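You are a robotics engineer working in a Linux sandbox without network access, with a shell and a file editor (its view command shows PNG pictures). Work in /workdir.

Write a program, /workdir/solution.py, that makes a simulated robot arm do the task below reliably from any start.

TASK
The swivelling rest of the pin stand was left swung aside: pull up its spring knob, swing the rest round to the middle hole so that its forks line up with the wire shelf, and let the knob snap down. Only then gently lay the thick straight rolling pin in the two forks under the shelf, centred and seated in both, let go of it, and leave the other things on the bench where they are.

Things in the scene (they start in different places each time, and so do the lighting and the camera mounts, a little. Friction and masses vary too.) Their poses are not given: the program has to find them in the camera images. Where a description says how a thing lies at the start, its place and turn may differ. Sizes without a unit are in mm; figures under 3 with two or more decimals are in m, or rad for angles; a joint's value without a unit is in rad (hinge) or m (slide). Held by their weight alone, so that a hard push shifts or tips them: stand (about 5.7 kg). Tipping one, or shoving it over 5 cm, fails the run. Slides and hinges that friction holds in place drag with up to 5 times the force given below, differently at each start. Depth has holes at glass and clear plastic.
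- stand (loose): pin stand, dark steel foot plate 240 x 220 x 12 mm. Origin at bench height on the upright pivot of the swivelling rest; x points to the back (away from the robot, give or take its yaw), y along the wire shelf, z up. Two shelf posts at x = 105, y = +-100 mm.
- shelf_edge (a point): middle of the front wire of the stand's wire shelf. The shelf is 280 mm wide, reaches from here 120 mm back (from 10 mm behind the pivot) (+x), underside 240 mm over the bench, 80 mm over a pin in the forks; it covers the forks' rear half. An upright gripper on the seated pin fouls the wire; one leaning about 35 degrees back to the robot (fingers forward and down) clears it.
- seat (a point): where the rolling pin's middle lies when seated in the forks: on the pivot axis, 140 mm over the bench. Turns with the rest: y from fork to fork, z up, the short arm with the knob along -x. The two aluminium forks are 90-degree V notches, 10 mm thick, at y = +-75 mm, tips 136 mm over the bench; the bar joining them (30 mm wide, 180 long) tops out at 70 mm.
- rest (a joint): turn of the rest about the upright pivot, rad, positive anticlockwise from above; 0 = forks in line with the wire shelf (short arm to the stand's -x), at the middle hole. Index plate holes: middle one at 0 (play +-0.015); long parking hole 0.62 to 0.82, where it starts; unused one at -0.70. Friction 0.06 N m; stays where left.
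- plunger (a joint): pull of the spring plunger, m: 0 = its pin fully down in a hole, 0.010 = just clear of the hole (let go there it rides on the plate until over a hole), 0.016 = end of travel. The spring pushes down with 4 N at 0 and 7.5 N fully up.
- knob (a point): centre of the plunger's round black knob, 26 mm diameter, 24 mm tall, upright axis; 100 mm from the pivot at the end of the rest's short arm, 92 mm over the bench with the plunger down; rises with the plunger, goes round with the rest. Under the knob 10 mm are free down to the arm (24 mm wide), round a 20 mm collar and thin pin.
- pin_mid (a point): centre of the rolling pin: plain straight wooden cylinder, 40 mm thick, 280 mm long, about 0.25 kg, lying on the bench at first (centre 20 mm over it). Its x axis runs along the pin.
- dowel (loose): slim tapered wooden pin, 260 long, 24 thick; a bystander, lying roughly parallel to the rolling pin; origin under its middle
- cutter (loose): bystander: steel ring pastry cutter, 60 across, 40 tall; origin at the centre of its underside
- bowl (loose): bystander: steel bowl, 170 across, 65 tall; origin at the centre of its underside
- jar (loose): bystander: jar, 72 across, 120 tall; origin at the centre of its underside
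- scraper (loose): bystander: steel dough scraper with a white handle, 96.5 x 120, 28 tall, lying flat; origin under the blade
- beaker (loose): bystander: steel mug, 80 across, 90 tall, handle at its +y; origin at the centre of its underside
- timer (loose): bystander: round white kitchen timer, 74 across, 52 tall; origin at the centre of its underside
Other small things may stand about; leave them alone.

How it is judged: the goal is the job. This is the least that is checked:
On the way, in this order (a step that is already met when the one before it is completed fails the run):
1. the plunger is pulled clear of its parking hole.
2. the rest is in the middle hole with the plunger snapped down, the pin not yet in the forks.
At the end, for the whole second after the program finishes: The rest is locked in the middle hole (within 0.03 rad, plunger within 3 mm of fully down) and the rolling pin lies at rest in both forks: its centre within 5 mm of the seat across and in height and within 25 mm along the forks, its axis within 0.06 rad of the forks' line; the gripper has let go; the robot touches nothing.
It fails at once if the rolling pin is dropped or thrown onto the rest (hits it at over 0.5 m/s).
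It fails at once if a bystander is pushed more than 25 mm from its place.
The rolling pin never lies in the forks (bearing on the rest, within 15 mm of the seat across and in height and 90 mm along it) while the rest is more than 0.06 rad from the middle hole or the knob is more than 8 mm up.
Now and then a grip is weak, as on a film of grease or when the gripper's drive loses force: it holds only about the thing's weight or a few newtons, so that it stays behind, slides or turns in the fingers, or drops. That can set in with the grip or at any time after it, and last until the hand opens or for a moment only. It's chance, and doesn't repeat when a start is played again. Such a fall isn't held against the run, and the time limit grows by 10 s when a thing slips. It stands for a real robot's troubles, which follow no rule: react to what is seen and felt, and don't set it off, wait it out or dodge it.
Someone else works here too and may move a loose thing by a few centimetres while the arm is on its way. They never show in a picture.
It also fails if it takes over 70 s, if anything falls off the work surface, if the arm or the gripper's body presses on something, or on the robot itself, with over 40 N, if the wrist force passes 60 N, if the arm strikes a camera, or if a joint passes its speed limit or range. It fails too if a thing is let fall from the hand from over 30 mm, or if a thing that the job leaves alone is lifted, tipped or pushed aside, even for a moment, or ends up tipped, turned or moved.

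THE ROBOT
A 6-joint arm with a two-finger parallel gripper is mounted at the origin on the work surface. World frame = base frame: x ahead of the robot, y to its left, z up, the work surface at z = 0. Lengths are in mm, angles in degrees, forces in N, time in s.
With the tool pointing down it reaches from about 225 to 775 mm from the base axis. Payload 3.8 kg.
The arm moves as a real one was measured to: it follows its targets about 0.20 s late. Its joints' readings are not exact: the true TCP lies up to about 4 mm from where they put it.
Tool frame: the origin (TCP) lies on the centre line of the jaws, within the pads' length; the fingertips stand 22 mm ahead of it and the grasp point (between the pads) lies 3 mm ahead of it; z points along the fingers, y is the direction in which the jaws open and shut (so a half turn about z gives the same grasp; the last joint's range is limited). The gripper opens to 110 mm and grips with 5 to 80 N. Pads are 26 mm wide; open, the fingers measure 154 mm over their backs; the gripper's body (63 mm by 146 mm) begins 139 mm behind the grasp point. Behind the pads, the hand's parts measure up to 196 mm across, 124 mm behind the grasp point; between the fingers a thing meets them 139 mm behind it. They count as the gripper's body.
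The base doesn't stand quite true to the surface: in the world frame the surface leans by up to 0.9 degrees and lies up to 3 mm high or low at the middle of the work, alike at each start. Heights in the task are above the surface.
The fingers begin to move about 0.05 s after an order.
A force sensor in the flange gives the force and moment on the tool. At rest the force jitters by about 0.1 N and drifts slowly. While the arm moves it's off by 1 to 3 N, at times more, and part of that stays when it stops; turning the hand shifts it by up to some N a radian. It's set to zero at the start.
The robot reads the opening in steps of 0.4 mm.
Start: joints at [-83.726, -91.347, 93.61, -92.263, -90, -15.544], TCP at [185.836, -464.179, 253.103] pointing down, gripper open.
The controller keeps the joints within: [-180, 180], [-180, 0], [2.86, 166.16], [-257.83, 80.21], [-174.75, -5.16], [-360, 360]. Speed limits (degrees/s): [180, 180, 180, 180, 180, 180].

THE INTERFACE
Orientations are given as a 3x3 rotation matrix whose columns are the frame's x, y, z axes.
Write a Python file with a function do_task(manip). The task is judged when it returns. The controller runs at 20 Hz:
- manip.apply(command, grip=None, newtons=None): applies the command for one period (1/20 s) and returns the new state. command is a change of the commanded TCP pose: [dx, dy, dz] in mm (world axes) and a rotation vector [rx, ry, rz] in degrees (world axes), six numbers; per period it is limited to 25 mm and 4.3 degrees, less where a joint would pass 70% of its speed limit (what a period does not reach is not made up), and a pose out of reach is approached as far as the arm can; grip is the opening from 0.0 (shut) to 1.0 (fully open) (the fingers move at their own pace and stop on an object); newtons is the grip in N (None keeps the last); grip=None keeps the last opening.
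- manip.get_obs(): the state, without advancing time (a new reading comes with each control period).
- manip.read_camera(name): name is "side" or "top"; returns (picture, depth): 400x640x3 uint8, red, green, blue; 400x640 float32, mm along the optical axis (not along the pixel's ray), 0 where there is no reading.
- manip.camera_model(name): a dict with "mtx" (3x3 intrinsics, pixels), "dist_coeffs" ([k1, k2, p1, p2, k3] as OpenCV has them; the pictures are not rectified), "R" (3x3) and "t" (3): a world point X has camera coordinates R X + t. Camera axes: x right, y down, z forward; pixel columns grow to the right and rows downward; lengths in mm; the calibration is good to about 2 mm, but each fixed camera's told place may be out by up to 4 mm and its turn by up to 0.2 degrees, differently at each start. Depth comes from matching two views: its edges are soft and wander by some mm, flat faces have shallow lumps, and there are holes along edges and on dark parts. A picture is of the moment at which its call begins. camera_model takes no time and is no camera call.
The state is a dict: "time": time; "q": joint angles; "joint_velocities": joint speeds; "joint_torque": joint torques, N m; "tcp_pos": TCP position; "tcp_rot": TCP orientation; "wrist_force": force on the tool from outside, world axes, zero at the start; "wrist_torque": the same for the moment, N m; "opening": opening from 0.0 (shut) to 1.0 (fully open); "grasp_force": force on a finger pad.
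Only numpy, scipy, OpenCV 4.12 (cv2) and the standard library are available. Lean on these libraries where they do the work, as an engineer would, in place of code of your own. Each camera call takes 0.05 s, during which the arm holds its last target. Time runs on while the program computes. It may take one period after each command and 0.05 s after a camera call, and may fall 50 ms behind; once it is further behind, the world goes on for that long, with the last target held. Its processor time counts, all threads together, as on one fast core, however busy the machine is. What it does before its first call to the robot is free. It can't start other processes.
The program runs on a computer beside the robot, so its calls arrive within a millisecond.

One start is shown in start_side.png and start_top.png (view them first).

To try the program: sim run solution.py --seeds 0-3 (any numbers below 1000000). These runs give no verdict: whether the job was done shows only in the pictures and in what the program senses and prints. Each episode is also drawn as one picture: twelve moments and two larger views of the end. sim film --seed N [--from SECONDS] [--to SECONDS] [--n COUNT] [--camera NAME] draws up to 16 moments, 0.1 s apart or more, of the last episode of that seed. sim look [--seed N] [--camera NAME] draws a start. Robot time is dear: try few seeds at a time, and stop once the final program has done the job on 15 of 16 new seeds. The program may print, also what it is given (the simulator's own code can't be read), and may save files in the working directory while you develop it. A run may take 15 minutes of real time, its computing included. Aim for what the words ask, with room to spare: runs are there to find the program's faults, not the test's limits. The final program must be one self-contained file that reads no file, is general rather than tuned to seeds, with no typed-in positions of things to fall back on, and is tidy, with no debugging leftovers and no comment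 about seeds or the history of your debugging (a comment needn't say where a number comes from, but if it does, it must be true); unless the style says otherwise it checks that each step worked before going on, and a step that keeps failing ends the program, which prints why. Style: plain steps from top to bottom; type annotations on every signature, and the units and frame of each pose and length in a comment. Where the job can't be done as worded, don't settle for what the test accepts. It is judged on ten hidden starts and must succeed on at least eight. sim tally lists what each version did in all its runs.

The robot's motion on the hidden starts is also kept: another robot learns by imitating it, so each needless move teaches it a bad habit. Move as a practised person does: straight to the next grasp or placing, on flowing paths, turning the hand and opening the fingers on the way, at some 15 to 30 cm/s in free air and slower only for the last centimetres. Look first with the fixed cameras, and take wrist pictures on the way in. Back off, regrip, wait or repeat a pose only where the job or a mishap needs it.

```bash
cd /workdir; ls -la; sim --help; nproc; python3 -c "import cv2,scipy;print(cv2.__version__,scipy.__version__)"
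```

View /workdir/start_side.png

View /workdir/start_top.png

```text
total 700
drwxr-xr-x  3 agent agent   4096 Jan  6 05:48 .
drwxr-xr-x 23 root  root    4096 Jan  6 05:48 ..
drwxr-xr-x  2 agent agent   4096 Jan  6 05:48 pics
-rw-r--r--  1 agent agent 366282 Jan  1  1970 start_side.png
-rw-r--r--  1 agent agent 334806 Jan  1  1970 start_top.png
usage: sim [-h] {run,look,film,tally} ...

positional arguments:
  {run,look,film,tally}

options:
  -h, --help            show this help message and exit
4
4.12.0 1.16.1
```

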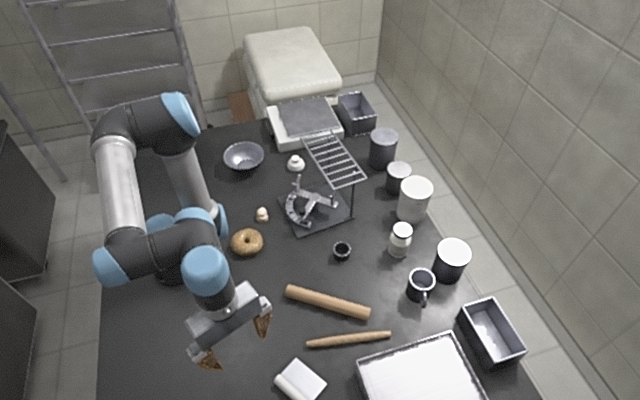

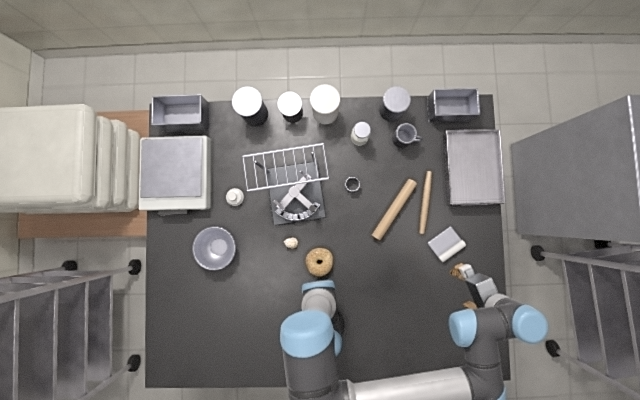

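```bash
cd /workdir; for c in run look film tally; do sim $c -h; done; mkdir -p d; cat > dump.py <<'E'
import numpy as np, pickle, time, os
def do_task(m):
    out={'obs':m.get_obs()}
    for n in ('side','top'):
        out[n]=[m.read_camera(n) for _ in range(4)]
        out[n+'_m']=m.camera_model(n)
    k=0
    import hashlib
    h=hashlib.md5(np.asarray(out['top_m']['t']).tobytes()).hexdigest()[:6]
    pickle.dump(out,open(f'/workdir/d/{h}.pkl','wb'))
    print(h,out['obs'],out['top_m'],out['side_m'])
E
sim run dump.py --seeds 0-7; ls d pics
```

```text
usage: sim run [-h] [--seeds SEEDS] [--film] program

positional arguments:
  program

options:
  -h, --help     show this help message and exit
  --seeds SEEDS
  --film
usage: sim look [-h] [--seed SEED] [--camera CAMERA]

options:
  -h, --help       show this help message and exit
  --seed SEED
  --camera CAMERA
usage: sim film [-h] [--seed SEED] [--from START] [--to STOP] [--n N]
                [--camera CAMERA]

options:
  -h, --help       show this help message and exit
  --seed SEED
  --from START
  --to STOP
  --n N
  --camera CAMERA
usage: sim tally [-h] [program]

positional arguments:
  program

options:
  -h, --help  show this help message and exit
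seed 0: ran (1.7 s)
  peaks (forces smoothed over 0.04 s; joint_speed as a share of its limit): {'wrist_N': 0.04, 'joint_speed': 0.0}
  printed:
    d5b1f3 {'time': 0.0, 'q': array([-83.7263226 , -91.34643209,  93.60984457, -92.26362293,
           -90.00021046, -15.54480335]), 'joint_velocities': array([ 0.05070065, -0.02825331, -0.13143339,  0.02388299, -0.07481089,
           -0.00494131]), 'joint_torque': array([-1.21219270e-01, -2.36232670e+01, -2.45393864e+01, -2.80394201e+00,
           -7.35829542e-03,  4.68196650e-03]), 'tcp_pos': array([ 185.83636393, -464.18099449,  253.10148226]), 'tcp_rot': array([[-3.71667299e-01,  9.28365994e-01, -3.24980800e-06],
           [ 9.28365994e-01,  3.71667299e-01, -4.05260650e-06],
           [-2.55445470e-06, -4.52323254e-06, -1.00000000e+00]]), 'wrist_force': array([0., 0., 0.]), 'wrist_torque': array([-8.51185966e-05, -1.19764585e-03,  7.24468429e-04]), 'grasp_force': 0.0, 'opening': 1.00110407239819} {'mtx': array([[315.26901952,   0.        , 326.36172577],
           [  0.        , 315.26901952, 193.53116653],
           [  0.        ,   0.        ,   1.        ]]), 'dist_coeffs': array([-0.03086887,  0.        ,  0.        ,  0.        ,  0.        ]), 'R': array([[ 1.24978855e-02, -9.99921794e-01,  4.56999808e-04],
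           [-9.94322808e-01, -1.24762003e-02, -1.05671649e-01],
           [ 1.05669086e-01,  8.66266836e-04, -9.94400972e-01]]), 't': array([ -30.98047393,  540.68674287, 1272.83159717])} {'mtx': array([[405.34149926,   0.        , 323.26787437],
           [  0.        , 405.34149926, 206.08283317],
           [  0.        ,   0.        ,   1.        ]]), 'dist_coeffs': array([-0.0036418,  0.       ,  0.       ,  0.       ,  0.       ]), 'R': array([[ 0.94368153, -0.33084544, -0.00254349],
           [-0.25466176, -0.7214296 , -0.64396174],
           [ 0.21121686,  0.60834252, -0.76505347]]), 't': array([-507.88640469,  215.73145531, 1422.74513717])}
seed 1: ran (1.7 s)
  peaks (forces smoothed over 0.04 s; joint_speed as a share of its limit): {'wrist_N': 0.04, 'joint_speed': 0.0}
  printed:
    8361b2 {'time': 0.0, 'q': array([-83.7263226 , -91.34643209,  93.60984457, -92.26362293,
           -90.00021046, -15.5441158 ]), 'joint_velocities': array([-0.01725217,  0.01964869, -0.11694023,  0.06069044,  0.11428061,
            0.08079955]), 'joint_torque': array([-1.18647260e-01, -2.36388199e+01, -2.45335162e+01, -2.80218062e+00,
            5.74809303e-03,  1.09826866e-02]), 'tcp_pos': array([ 185.83636393, -464.18099449,  253.10148226]), 'tcp_rot': array([[-3.71656159e-01,  9.28370454e-01, -3.24980800e-06],
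           [ 9.28370454e-01,  3.71656159e-01, -4.05260650e-06],
           [-2.55450898e-06, -4.52320189e-06, -1.00000000e+00]]), 'wrist_force': array([0., 0., 0.]), 'wrist_torque': array([0.0138814 , 0.00925373, 0.00523066]), 'grasp_force': 0.0, 'opening': 1.00110407239819} {'mtx': array([[315.26901952,   0.        , 326.36172577],
           [  0.        , 315.26901952, 193.53116653],
           [  0.        ,   0.        ,   1.        ]]), 'dist_coeffs': array([-0.03086887,  0.        ,  0.        ,  0.        ,  0.        ]), 'R': array([[ 0.01401884, -0.99953355,  0.0271322 ],
           [-0.99395181, -0.01688608, -0.10851113],
           [ 0.10891867, -0.0254469 , -0.9937249 ]]), 't': array([ -46.55022652,  544.65636755, 1253.83273583])} {'mtx': array([[405.34149926,   0.        , 323.26787437],
           [  0.        , 405.34149926, 206.08283317],
           [  0.        ,   0.        ,   1.        ]]), 'dist_coeffs': array([-0.0036418,  0.       ,  0.       ,  0.       ,  0.       ]), 'R': array([[ 0.9566955 , -0.29108475,  0.00183779],
           [-0.22037188, -0.72838263, -0.6487642 ],
           [ 0.19018398,  0.62026479, -0.76098728]]), 't': array([-497.81167763,  206.61409194, 1428.200026  ])}
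seed 2: ran (1.7 s)
  peaks (forces smoothed over 0.04 s; joint_speed as a share of its limit): {'wrist_N': 0.04, 'joint_speed': 0.0}
  printed:
    662cdd {'time': 0.0, 'q': array([-83.7263226 , -91.34643209,  93.60984457, -92.26362293,
           -90.00021046, -15.5441158 ]), 'joint_velocities': array([-0.02950621, -0.04170326,  0.02946058,  0.10023453,  0.06666652,
           -0.07719634]), 'joint_torque': array([-1.21176662e-01, -2.36492748e+01, -2.45398500e+01, -2.80417845e+00,
           -6.28208510e-03, -8.60585140e-03]), 'tcp_pos': array([ 185.83636393, -464.18099449,  253.10148226]), 'tcp_rot': array([[-3.71656159e-01,  9.28370454e-01, -3.24980800e-06],
           [ 9.28370454e-01,  3.71656159e-01, -4.05260650e-06],
           [-2.55450898e-06, -4.52320189e-06, -1.00000000e+00]]), 'wrist_force': array([0., 0., 0.]), 'wrist_torque': array([-0.0002131 ,  0.00201666,  0.00152075]), 'grasp_force': 0.0, 'opening': 1.00110407239819} {'mtx': array([[315.26901952,   0.        , 326.36172577],
           [  0.        , 315.26901952, 193.53116653],
           [  0.        ,   0.        ,   1.        ]]), 'dist_coeffs': array([-0.03086887,  0.        ,  0.        ,  0.        ,  0.        ]), 'R': array([[ 2.86479669e-03, -9.99573650e-01, -2.90570470e-02],
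           [-9.94844241e-01,  9.68243489e-05, -1.01414626e-01],
           [ 1.01374201e-01,  2.91977682e-02, -9.94419812e-01]]), 't': array([   3.66484483,  531.83421312, 1258.31275447])} {'mtx': array([[405.34149926,   0.        , 323.26787437],
           [  0.        , 405.34149926, 206.08283317],
           [  0.        ,   0.        ,   1.        ]]), 'dist_coeffs': array([-0.0036418,  0.       ,  0.       ,  0.       ,  0.       ]), 'R': array([[ 0.95458604, -0.29696385,  0.02404099],
           [-0.20938884, -0.7260982 , -0.65493337],
           [ 0.21194766,  0.62015634, -0.75530412]]), 't': array([-511.99861129,  222.19366397, 1418.80284338])}
seed 3: ran (1.7 s)
  peaks (forces smoothed over 0.04 s; joint_speed as a share of its limit): {'wrist_N': 0.04, 'joint_speed': 0.0}
  printed:
    648bf2 {'time': 0.0, 'q': array([-83.7263226 , -91.34643209,  93.60984457, -92.26362293,
           -90.00021046, -15.5441158 ]), 'joint_velocities': array([-0.04568902,  0.05142386, -0.02227399,  0.11979526, -0.01228781,
           -0.05412018]), 'joint_torque': array([-1.31103572e-01, -2.36668400e+01, -2.45425220e+01, -2.79087205e+00,
           -6.85204688e-04, -1.76314897e-03]), 'tcp_pos': array([ 185.83636393, -464.18099449,  253.10148226]), 'tcp_rot': array([[-3.71656159e-01,  9.28370454e-01, -3.24980800e-06],
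           [ 9.28370454e-01,  3.71656159e-01, -4.05260650e-06],
           [-2.55450898e-06, -4.52320189e-06, -1.00000000e+00]]), 'wrist_force': array([0., 0., 0.]), 'wrist_torque': array([-0.01092805,  0.00171163,  0.00833073]), 'grasp_force': 0.0, 'opening': 1.00110407239819} {'mtx': array([[315.26901952,   0.        , 326.36172577],
           [  0.        , 315.26901952, 193.53116653],
           [  0.        ,   0.        ,   1.        ]]), 'dist_coeffs': array([-0.03086887,  0.        ,  0.        ,  0.        ,  0.        ]), 'R': array([[ 0.01489138, -0.99987447, -0.0054115 ],
           [-0.9977238 , -0.01450293, -0.06585501],
           [ 0.06576826,  0.00637985, -0.99781453]]), 't': array([ -35.90486424,  517.09375746, 1307.8611471 ])} {'mtx': array([[405.34149926,   0.        , 323.26787437],
           [  0.        , 405.34149926, 206.08283317],
           [  0.        ,   0.        ,   1.        ]]), 'dist_coeffs': array([-0.0036418,  0.       ,  0.       ,  0.       ,  0.       ]), 'R': array([[ 0.9606255 , -0.2773839 ,  0.01602548],
           [-0.20160963, -0.73557209, -0.64675131],
           [ 0.1911863 ,  0.61805492, -0.76253257]]), 't': array([-501.9954959 ,  198.98552908, 1418.07979745])}
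seed 4: ran (1.7 s)
  peaks (forces smoothed over 0.04 s; joint_speed as a share of its limit): {'wrist_N': 0.04, 'joint_speed': 0.0}
  printed:
    50ce8a {'time': 0.0, 'q': array([-83.7263226 , -91.34643209,  93.60984457, -92.26362293,
           -90.00021046, -15.5441158 ]), 'joint_velocities': array([-0.00917748,  0.02559565, -0.06097814,  0.02091761, -0.0382298 ,
            0.01843332]), 'joint_torque': array([-1.23245104e-01, -2.36584773e+01, -2.45425751e+01, -2.79947499e+00,
           -1.68891503e-02, -6.55264964e-03]), 'tcp_pos': array([ 185.83636393, -464.18099449,  253.10148226]), 'tcp_rot': array([[-3.71656159e-01,  9.28370454e-01, -3.24980800e-06],
           [ 9.28370454e-01,  3.71656159e-01, -4.05260650e-06],
           [-2.55450898e-06, -4.52320189e-06, -1.00000000e+00]]), 'wrist_force': array([0., 0., 0.]), 'wrist_torque': array([ 0.00193855, -0.00362574,  0.01696667]), 'grasp_force': 0.0, 'opening': 1.00110407239819} {'mtx': array([[315.26901952,   0.        , 326.36172577],
           [  0.        , 315.26901952, 193.53116653],
           [  0.        ,   0.        ,   1.        ]]), 'dist_coeffs': array([-0.03086887,  0.        ,  0.        ,  0.        ,  0.        ]), 'R': array([[-2.59213635e-02, -9.99661622e-01, -2.17346667e-03],
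           [-9.94181352e-01,  2.60065347e-02, -1.04532771e-01],
           [ 1.04553924e-01, -5.48811928e-04, -9.94519068e-01]]), 't': array([ -20.46121503,  559.14738789, 1279.72576047])} {'mtx': array([[405.34149926,   0.        , 323.26787437],
           [  0.        , 405.34149926, 206.08283317],
           [  0.        ,   0.        ,   1.        ]]), 'dist_coeffs': array([-0.0036418,  0.       ,  0.       ,  0.       ,  0.       ]), 'R': array([[ 0.93431114, -0.35641123, -0.00580795],
           [-0.27649108, -0.71432912, -0.6428737 ],
           [ 0.22497862,  0.60224991, -0.76595017]]), 't': array([-514.22796706,  226.70207143, 1406.00681899])}
seed 5: ran (1.7 s)
  peaks (forces smoothed over 0.04 s; joint_speed as a share of its limit): {'wrist_N': 0.04, 'joint_speed': 0.0}
  printed:
    0eff6d {'time': 0.0, 'q': array([-83.7263226 , -91.34643209,  93.60984457, -92.26362293,
           -90.00021046, -15.54480335]), 'joint_velocities': array([ 0.02826382,  0.10603353, -0.08093492, -0.02292508,  0.03740996,
           -0.00648633]), 'joint_torque': array([-1.22071921e-01, -2.36802153e+01, -2.45544548e+01, -2.79400835e+00,
           -2.00724691e-02,  5.45956548e-03]), 'tcp_pos': array([ 185.83636393, -464.18099449,  253.10148226]), 'tcp_rot': array([[-3.71667299e-01,  9.28365994e-01, -3.24980800e-06],
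           [ 9.28365994e-01,  3.71667299e-01, -4.05260650e-06],
           [-2.55445470e-06, -4.52323254e-06, -1.00000000e+00]]), 'wrist_force': array([0., 0., 0.]), 'wrist_torque': array([-0.01632856, -0.00574294, -0.00139305]), 'grasp_force': 0.0, 'opening': 1.00110407239819} {'mtx': array([[315.26901952,   0.        , 326.36172577],
           [  0.        , 315.26901952, 193.53116653],
           [  0.        ,   0.        ,   1.        ]]), 'dist_coeffs': array([-0.03086887,  0.        ,  0.        ,  0.        ,  0.        ]), 'R': array([[-0.0055998 , -0.99996383,  0.00640099],
           [-0.99540153,  0.0049619 , -0.09566173],
           [ 0.09562651, -0.00690724, -0.99539332]]), 't': array([ -31.97753027,  534.29528555, 1292.75616651])} {'mtx': array([[405.34149926,   0.        , 323.26787437],
           [  0.        , 405.34149926, 206.08283317],
           [  0.        ,   0.        ,   1.        ]]), 'dist_coeffs': array([-0.0036418,  0.       ,  0.       ,  0.       ,  0.       ]), 'R': array([[ 0.95434382, -0.29869707, -0.00281838],
           [-0.22869635, -0.72455525, -0.65016741],
           [ 0.19216103,  0.6211278 , -0.75978575]]), 't': array([-489.60386204,  222.66335002, 1441.89248093])}
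seed 6: ran (1.7 s)
  peaks (forces smoothed over 0.04 s; joint_speed as a share of its limit): {'wrist_N': 0.04, 'joint_speed': 0.0}
  printed:
    c7e7a6 {'time': 0.0, 'q': array([-83.7263226 , -91.34643209,  93.60984457, -92.26362293,
           -90.00021046, -15.5441158 ]), 'joint_velocities': array([-0.05155968,  0.08704794, -0.02578864,  0.01315878, -0.02435645,
            0.02576432]), 'joint_torque': array([-1.26933228e-01, -2.36597291e+01, -2.45406347e+01, -2.78836014e+00,
            5.06892710e-03,  5.24130333e-03]), 'tcp_pos': array([ 185.83636393, -464.18099449,  253.10148226]), 'tcp_rot': array([[-3.71656159e-01,  9.28370454e-01, -3.24980800e-06],
           [ 9.28370454e-01,  3.71656159e-01, -4.05260650e-06],
           [-2.55450898e-06, -4.52320189e-06, -1.00000000e+00]]), 'wrist_force': array([0., 0., 0.]), 'wrist_torque': array([ 0.00201962, -0.01092734,  0.0075348 ]), 'grasp_force': 0.0, 'opening': 1.00110407239819} {'mtx': array([[315.26901952,   0.        , 326.36172577],
           [  0.        , 315.26901952, 193.53116653],
           [  0.        ,   0.        ,   1.        ]]), 'dist_coeffs': array([-0.03086887,  0.        ,  0.        ,  0.        ,  0.        ]), 'R': array([[ 0.01756893, -0.99976532,  0.01267424],
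           [-0.99231461, -0.01898811, -0.12227495],
           [ 0.12248692, -0.01042859, -0.99241534]]), 't': array([ -44.88019137,  556.84558093, 1244.1332221 ])} {'mtx': array([[405.34149926,   0.        , 323.26787437],
           [  0.        , 405.34149926, 206.08283317],
           [  0.        ,   0.        ,   1.        ]]), 'dist_coeffs': array([-0.0036418,  0.       ,  0.       ,  0.       ,  0.       ]), 'R': array([[ 0.94855397, -0.3165159 ,  0.00794042],
           [-0.23580914, -0.72297809, -0.64938181],
           [ 0.21128041,  0.61410127, -0.76042108]]), 't': array([-504.59331234,  223.22100129, 1396.75715052])}
seed 7: ran (1.7 s)
  peaks (forces smoothed over 0.04 s; joint_speed as a share of its limit): {'wrist_N': 0.04, 'joint_speed': 0.0}
  printed:
    ed75a3 {'time': 0.0, 'q': array([-83.7263226 , -91.34643209,  93.60984457, -92.26362293,
           -90.00021046, -15.5441158 ]), 'joint_velocities': array([-0.03762261,  0.00603842, -0.02783585,  0.07362975,  0.08860524,
           -0.06174249]), 'joint_torque': array([-1.23553077e-01, -2.36463568e+01, -2.45502481e+01, -2.77704899e+00,
           -1.53701338e-02, -1.65566479e-02]), 'tcp_pos': array([ 185.83636393, -464.18099449,  253.10148226]), 'tcp_rot': array([[-3.71656159e-01,  9.28370454e-01, -3.24980800e-06],
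           [ 9.28370454e-01,  3.71656159e-01, -4.05260650e-06],
           [-2.55450898e-06, -4.52320189e-06, -1.00000000e+00]]), 'wrist_force': array([0., 0., 0.]), 'wrist_torque': array([ 0.01287704, -0.00448839, -0.01188942]), 'grasp_force': 0.0, 'opening': 1.00110407239819} {'mtx': array([[315.26901952,   0.        , 326.36172577],
           [  0.        , 315.26901952, 193.53116653],
           [  0.        ,   0.        ,   1.        ]]), 'dist_coeffs': array([-0.03086887,  0.        ,  0.        ,  0.        ,  0.        ]), 'R': array([[ 0.02892743, -0.99950509, -0.01236007],
           [-0.99238948, -0.02723645, -0.12008873],
           [ 0.11969265,  0.01573986, -0.99268622]]), 't': array([ -20.20636894,  544.92291966, 1258.2140384 ])} {'mtx': array([[405.34149926,   0.        , 323.26787437],
           [  0.        , 405.34149926, 206.08283317],
           [  0.        ,   0.        ,   1.        ]]), 'dist_coeffs': array([-0.0036418,  0.       ,  0.       ,  0.       ,  0.       ]), 'R': array([[ 0.94429061, -0.32887914, -0.01239995],
           [-0.25769613, -0.71542113, -0.64943461],
           [ 0.20471431,  0.61645042, -0.76031633]]), 't': array([-490.18524404,  216.80809759, 1425.67282849])}
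8 run
d:
0eff6d.pkl
50ce8a.pkl
648bf2.pkl
662cdd.pkl
8361b2.pkl
c7e7a6.pkl
d5b1f3.pkl
ed75a3.pkl

pics:
```

```bash
cd /workdir; i=0; for h in d5b1f3 8361b2 662cdd 648bf2 50ce8a 0eff6d c7e7a6 ed75a3; do mv d/$h.pkl d/s$i.pkl; i=$((i+1)); done
cat > v1.py <<'E'
import pickle,cv2,numpy as np
T=[];S=[]
for i in range(8):
    d=pickle.load(open(f'd/s{i}.pkl','rb'))
    T.append(cv2.resize(d['top'][0][0][70:330,130:520,::-1],None,fx=1.3,fy=1.3))
    S.append(cv2.resize(d['side'][0][0][100:360,150:540,::-1],None,fx=1.3,fy=1.3))
cv2.imwrite('pics/a.png',np.vstack([np.hstack(T[:4]),np.hstack(T[4:]),np.hstack(S[:4]),np.hstack(S[4:])]))
d=pickle.load(open(f'd/s0.pkl','rb'))
rows=[]
for n,(x,y) in (('top',(235,130)),('side',(260,125))):
    im,dp=d[n][0]
    M=d[n+'_m'];K=M['mtx']
    u,v=np.meshgrid(np.arange(640),np.arange(400))
    p=cv2.undistortPoints(np.stack([u,v],-1).reshape(-1,1,2).astype(float),K,M['dist_coeffs']).reshape(400,640,2)
    P=(np.dstack([p*dp[...,None],dp])-M['t'])@M['R']
    z=cv2.applyColorMap(np.clip(P[...,2]+10,0,255).astype(np.uint8),cv2.COLORMAP_TURBO);z[dp==0]=0
    rows.append(np.hstack([cv2.resize(a[y:y+115,x:x+115],None,fx=7,fy=7,interpolation=k) for a,k in ((im[...,::-1],cv2.INTER_CUBIC),(z,0))]))
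    print([np.abs(d[n][k][1]-dp)[(dp>0)&(d[n][k][1]>0)].mean() for k in range(4)],[np.abs(d[n][k][0].astype(float)-im).mean() for k in range(4)])
cv2.imwrite('pics/b.png',np.vstack(rows))
E
python3 v1.py
```

View /workdir/pics/a.png

View /workdir/pics/b.png

```text
[np.float32(0.0), np.float32(5.744338), np.float32(5.7116866), np.float32(5.7242007)] [np.float64(0.0), np.float64(2.0391809895833335), np.float64(2.0647864583333333), np.float64(2.0650872395833333)]
[np.float32(0.0), np.float32(8.514839), np.float32(8.455078), np.float32(8.504209)] [np.float64(0.0), np.float64(2.5113151041666666), np.float64(2.5426067708333333), np.float64(2.5426015625)]
```

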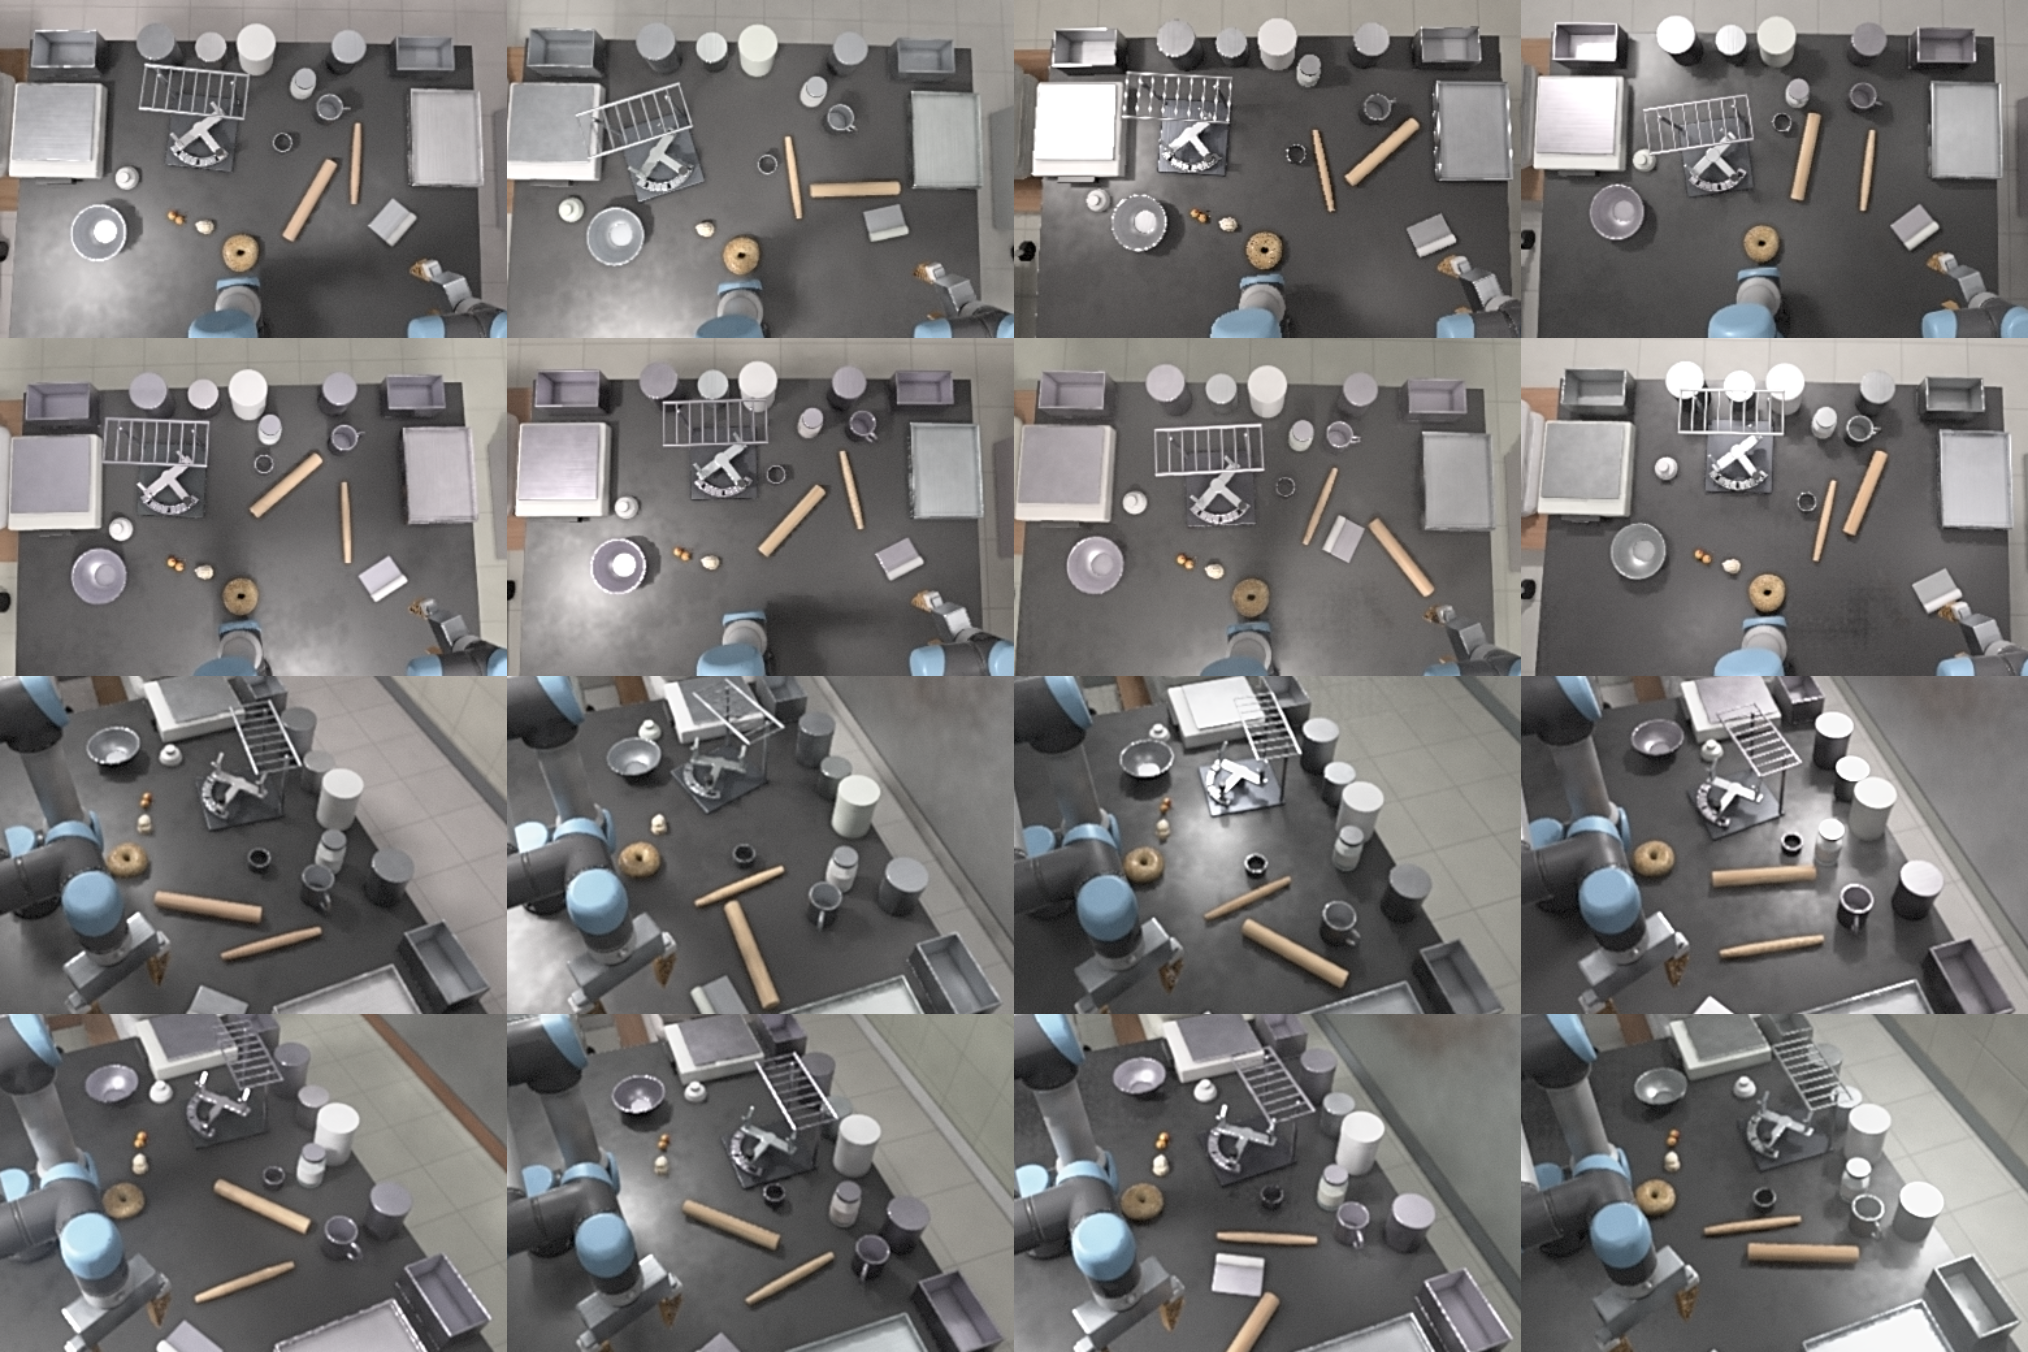

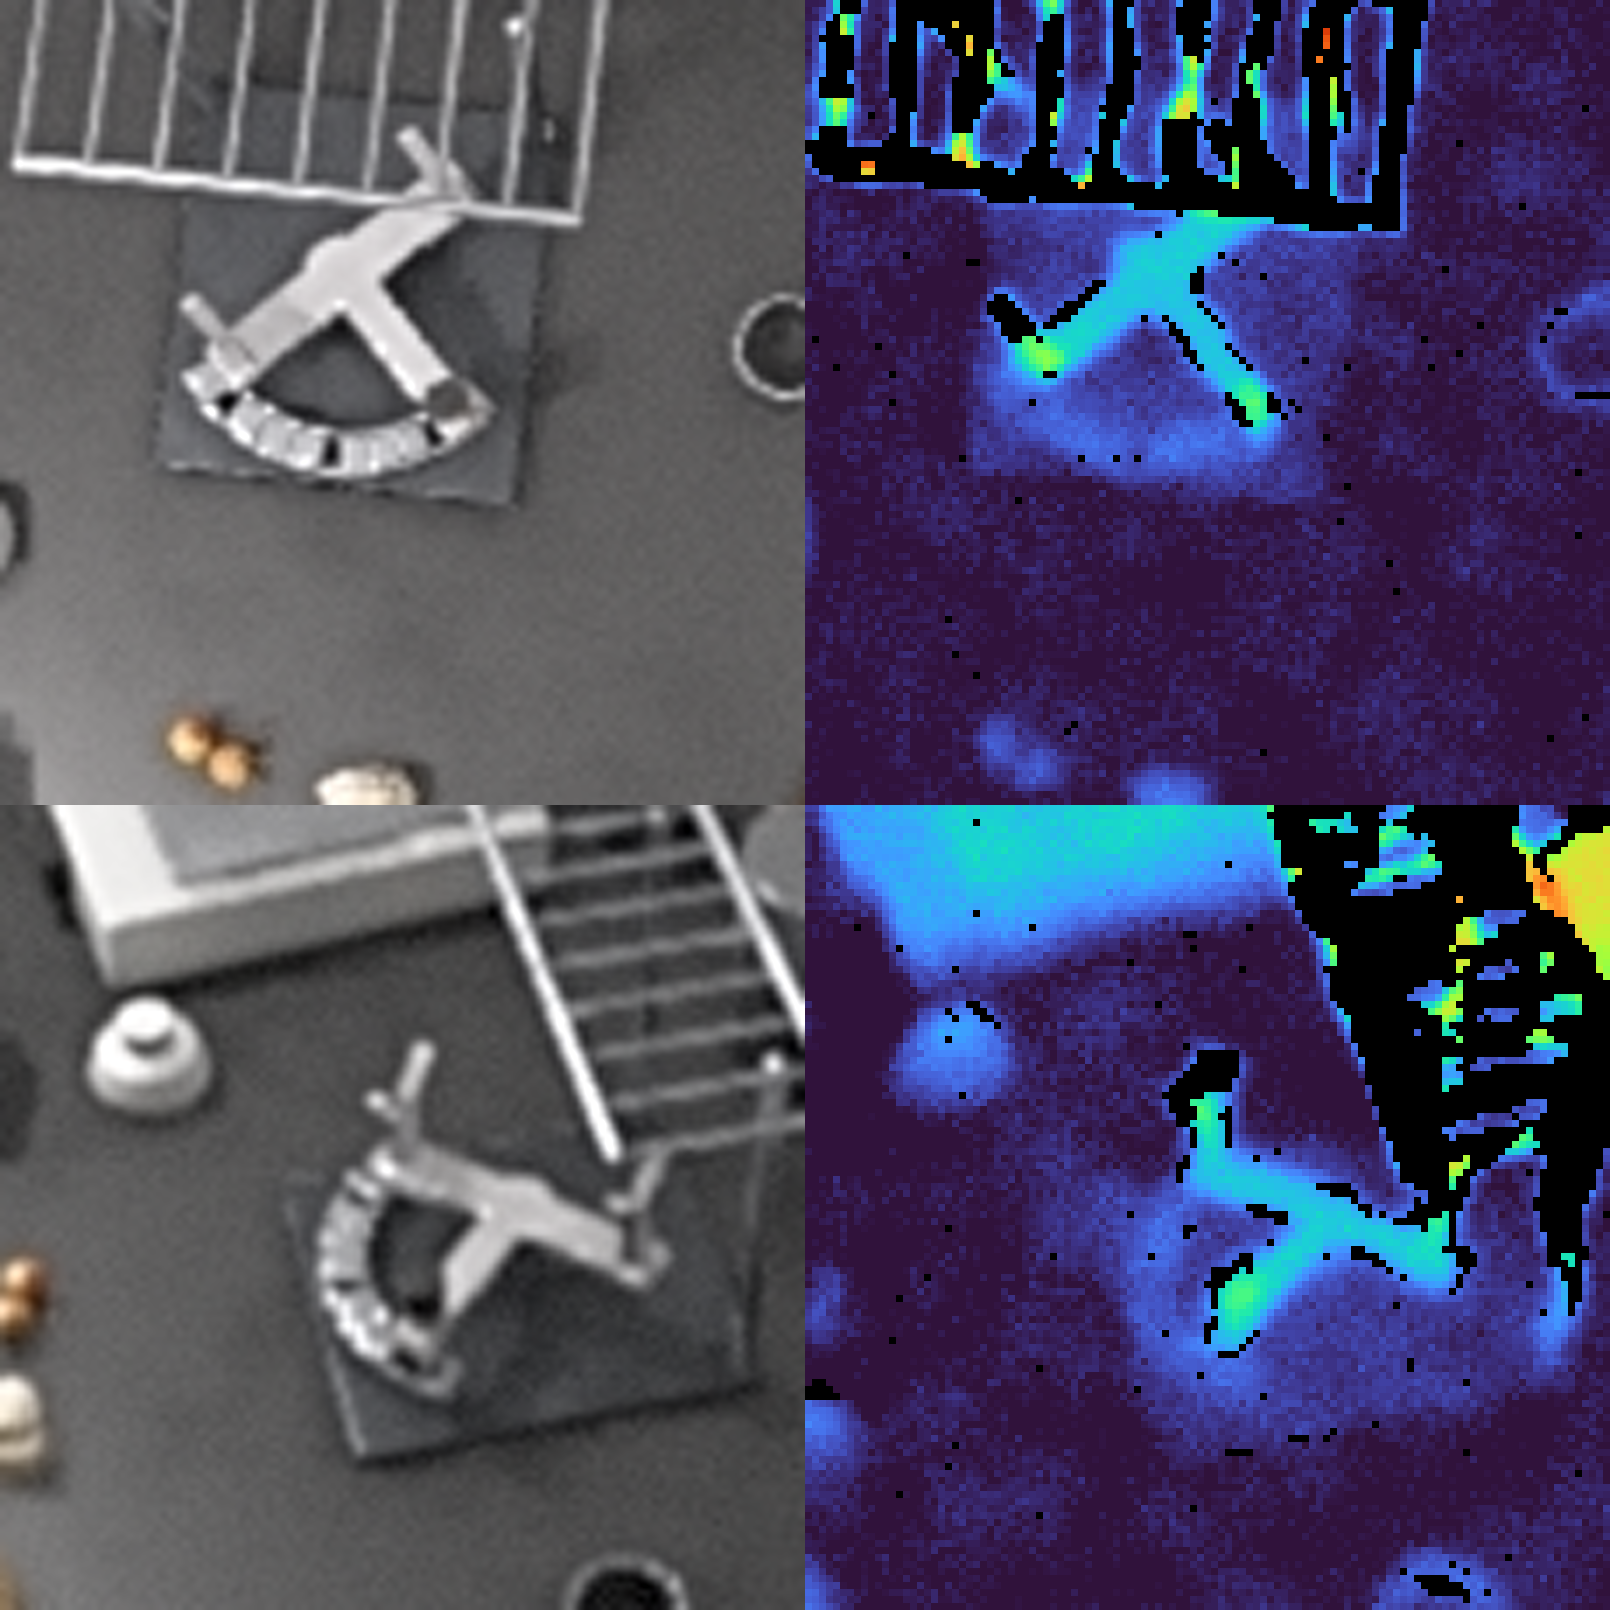

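```bash
cd /workdir; cat > lib0.py <<'E'
import pickle,cv2,numpy as np
def load(i): return pickle.load(open(f'd/s{i}.pkl','rb'))
def proj(M,P):
    c=P@M['R'].T+M['t']; p=c[...,:2]/c[...,2:]; r=(p**2).sum(-1,keepdims=True)
    p=p*(1+M['dist_coeffs'][0]*r); K=M['mtx']
    return p*K[0,0]+K[:2,2]
def cloud(M,dp):
    u,v=np.meshgrid(np.arange(640),np.arange(400))
    p=cv2.undistortPoints(np.stack([u,v],-1).reshape(-1,1,2).astype(float),M['mtx'],M['dist_coeffs']).reshape(400,640,2)
    return (np.dstack([p*dp[...,None],dp])-M['t'])@M['R']
def ortho(M,im,c,yaw,z,half=180,res=.5):
    g=np.arange(half,-half,-res); X,Y=np.meshgrid(g,g,indexing='ij')
    P=np.dstack([c[0]+X*np.cos(yaw)-Y*np.sin(yaw),c[1]+X*np.sin(yaw)+Y*np.cos(yaw),np.full_like(X,z)])
    return cv2.remap(im,proj(M,P).astype(np.float32),None,cv2.INTER_CUBIC)
E
cat > v2.py <<'E'
from lib0 import *
for i in range(8):
  d=load(i)
  for n in ('top','side'):
    M=d[n+'_m'];dp=d[n][0][1];P=cloud(M,dp)
    m=(dp>0)&(P[...,0]>100)&(P[...,0]<800)&(abs(P[...,1])<550)&(abs(P[...,2])<25)
    Q=P[m];A=np.c_[Q[:,0]-450,Q[:,1],np.ones(len(Q))];w=np.ones(len(Q),bool)
    for t in (12,8,6,6,6):
        c=np.linalg.lstsq(A[w],Q[w,2],rcond=None)[0];r=Q[:,2]-A@c;w=abs(r)<t
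    print(i,n,np.degrees(c[:2]).round(2),c[2].round(1),r[w].std().round(1),(-M['R'].T@M['t']).round())
d=load(0)
R=[]
for n in ('top','side'):
  im=np.mean([a[0] for a in d[n]],0).astype(np.uint8)[...,::-1].copy()
  R.append(np.hstack([ortho(d[n+'_m'],im,(560,140),0,z,half=200,res=.6) for z in (30,65,238)]))
cv2.imwrite('pics/a.png',np.vstack(R))
E
python3 v2.py; sim look --seed 0 --camera x; sim look --seed 0
```

View /workdir/pics/a.png

```text
0 top [ 0.32 -0.05] -8.2 2.9 [ 404.  -25. 1323.]
0 side [0.1 0. ] -8.8 3.0 [ 234. -878. 1226.]
1 top [0.4  0.11] -6.0 2.9 [ 405.   -5. 1306.]
1 side [ 0.25 -0.05] -10.5 3.0 [ 250. -880. 1222.]
2 top [0.44 0.01] -1.6 2.8 [ 402.  -33. 1305.]
2 side [ 0.43 -0.04] 3.1 3.0 [ 235. -871. 1229.]
3 top [ 0.39 -0.24] 4.1 2.9 [ 430.  -37. 1339.]
3 side [ 0.38 -0.27] -3.3 2.9 [ 251. -869. 1218.]
4 top [0.38 0.04] -7.5 2.9 [ 422.  -34. 1331.]
4 side [0.23 0.03] 3.0 3.0 [ 227. -868. 1220.]
5 top [ 0.43 -0.04] -5.8 2.9 [ 408.  -26. 1338.]
5 side [ 0.42 -0.06] 2.6 3.0 [ 241. -881. 1239.]
6 top [ 0.49 -0.15] 0.4 2.9 [ 401.  -21. 1303.]
6 side [ 0.34 -0.11] -0.8 2.9 [ 236. -856. 1211.]
7 top [ 0.62 -0.09] 1.4 2.8 [ 391.  -25. 1314.]
7 side [ 0.38 -0.04] -3.9 3.0 [ 227. -885. 1219.]
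picture: /workdir/pics/look_2.png
refused: cameras: side, top
```

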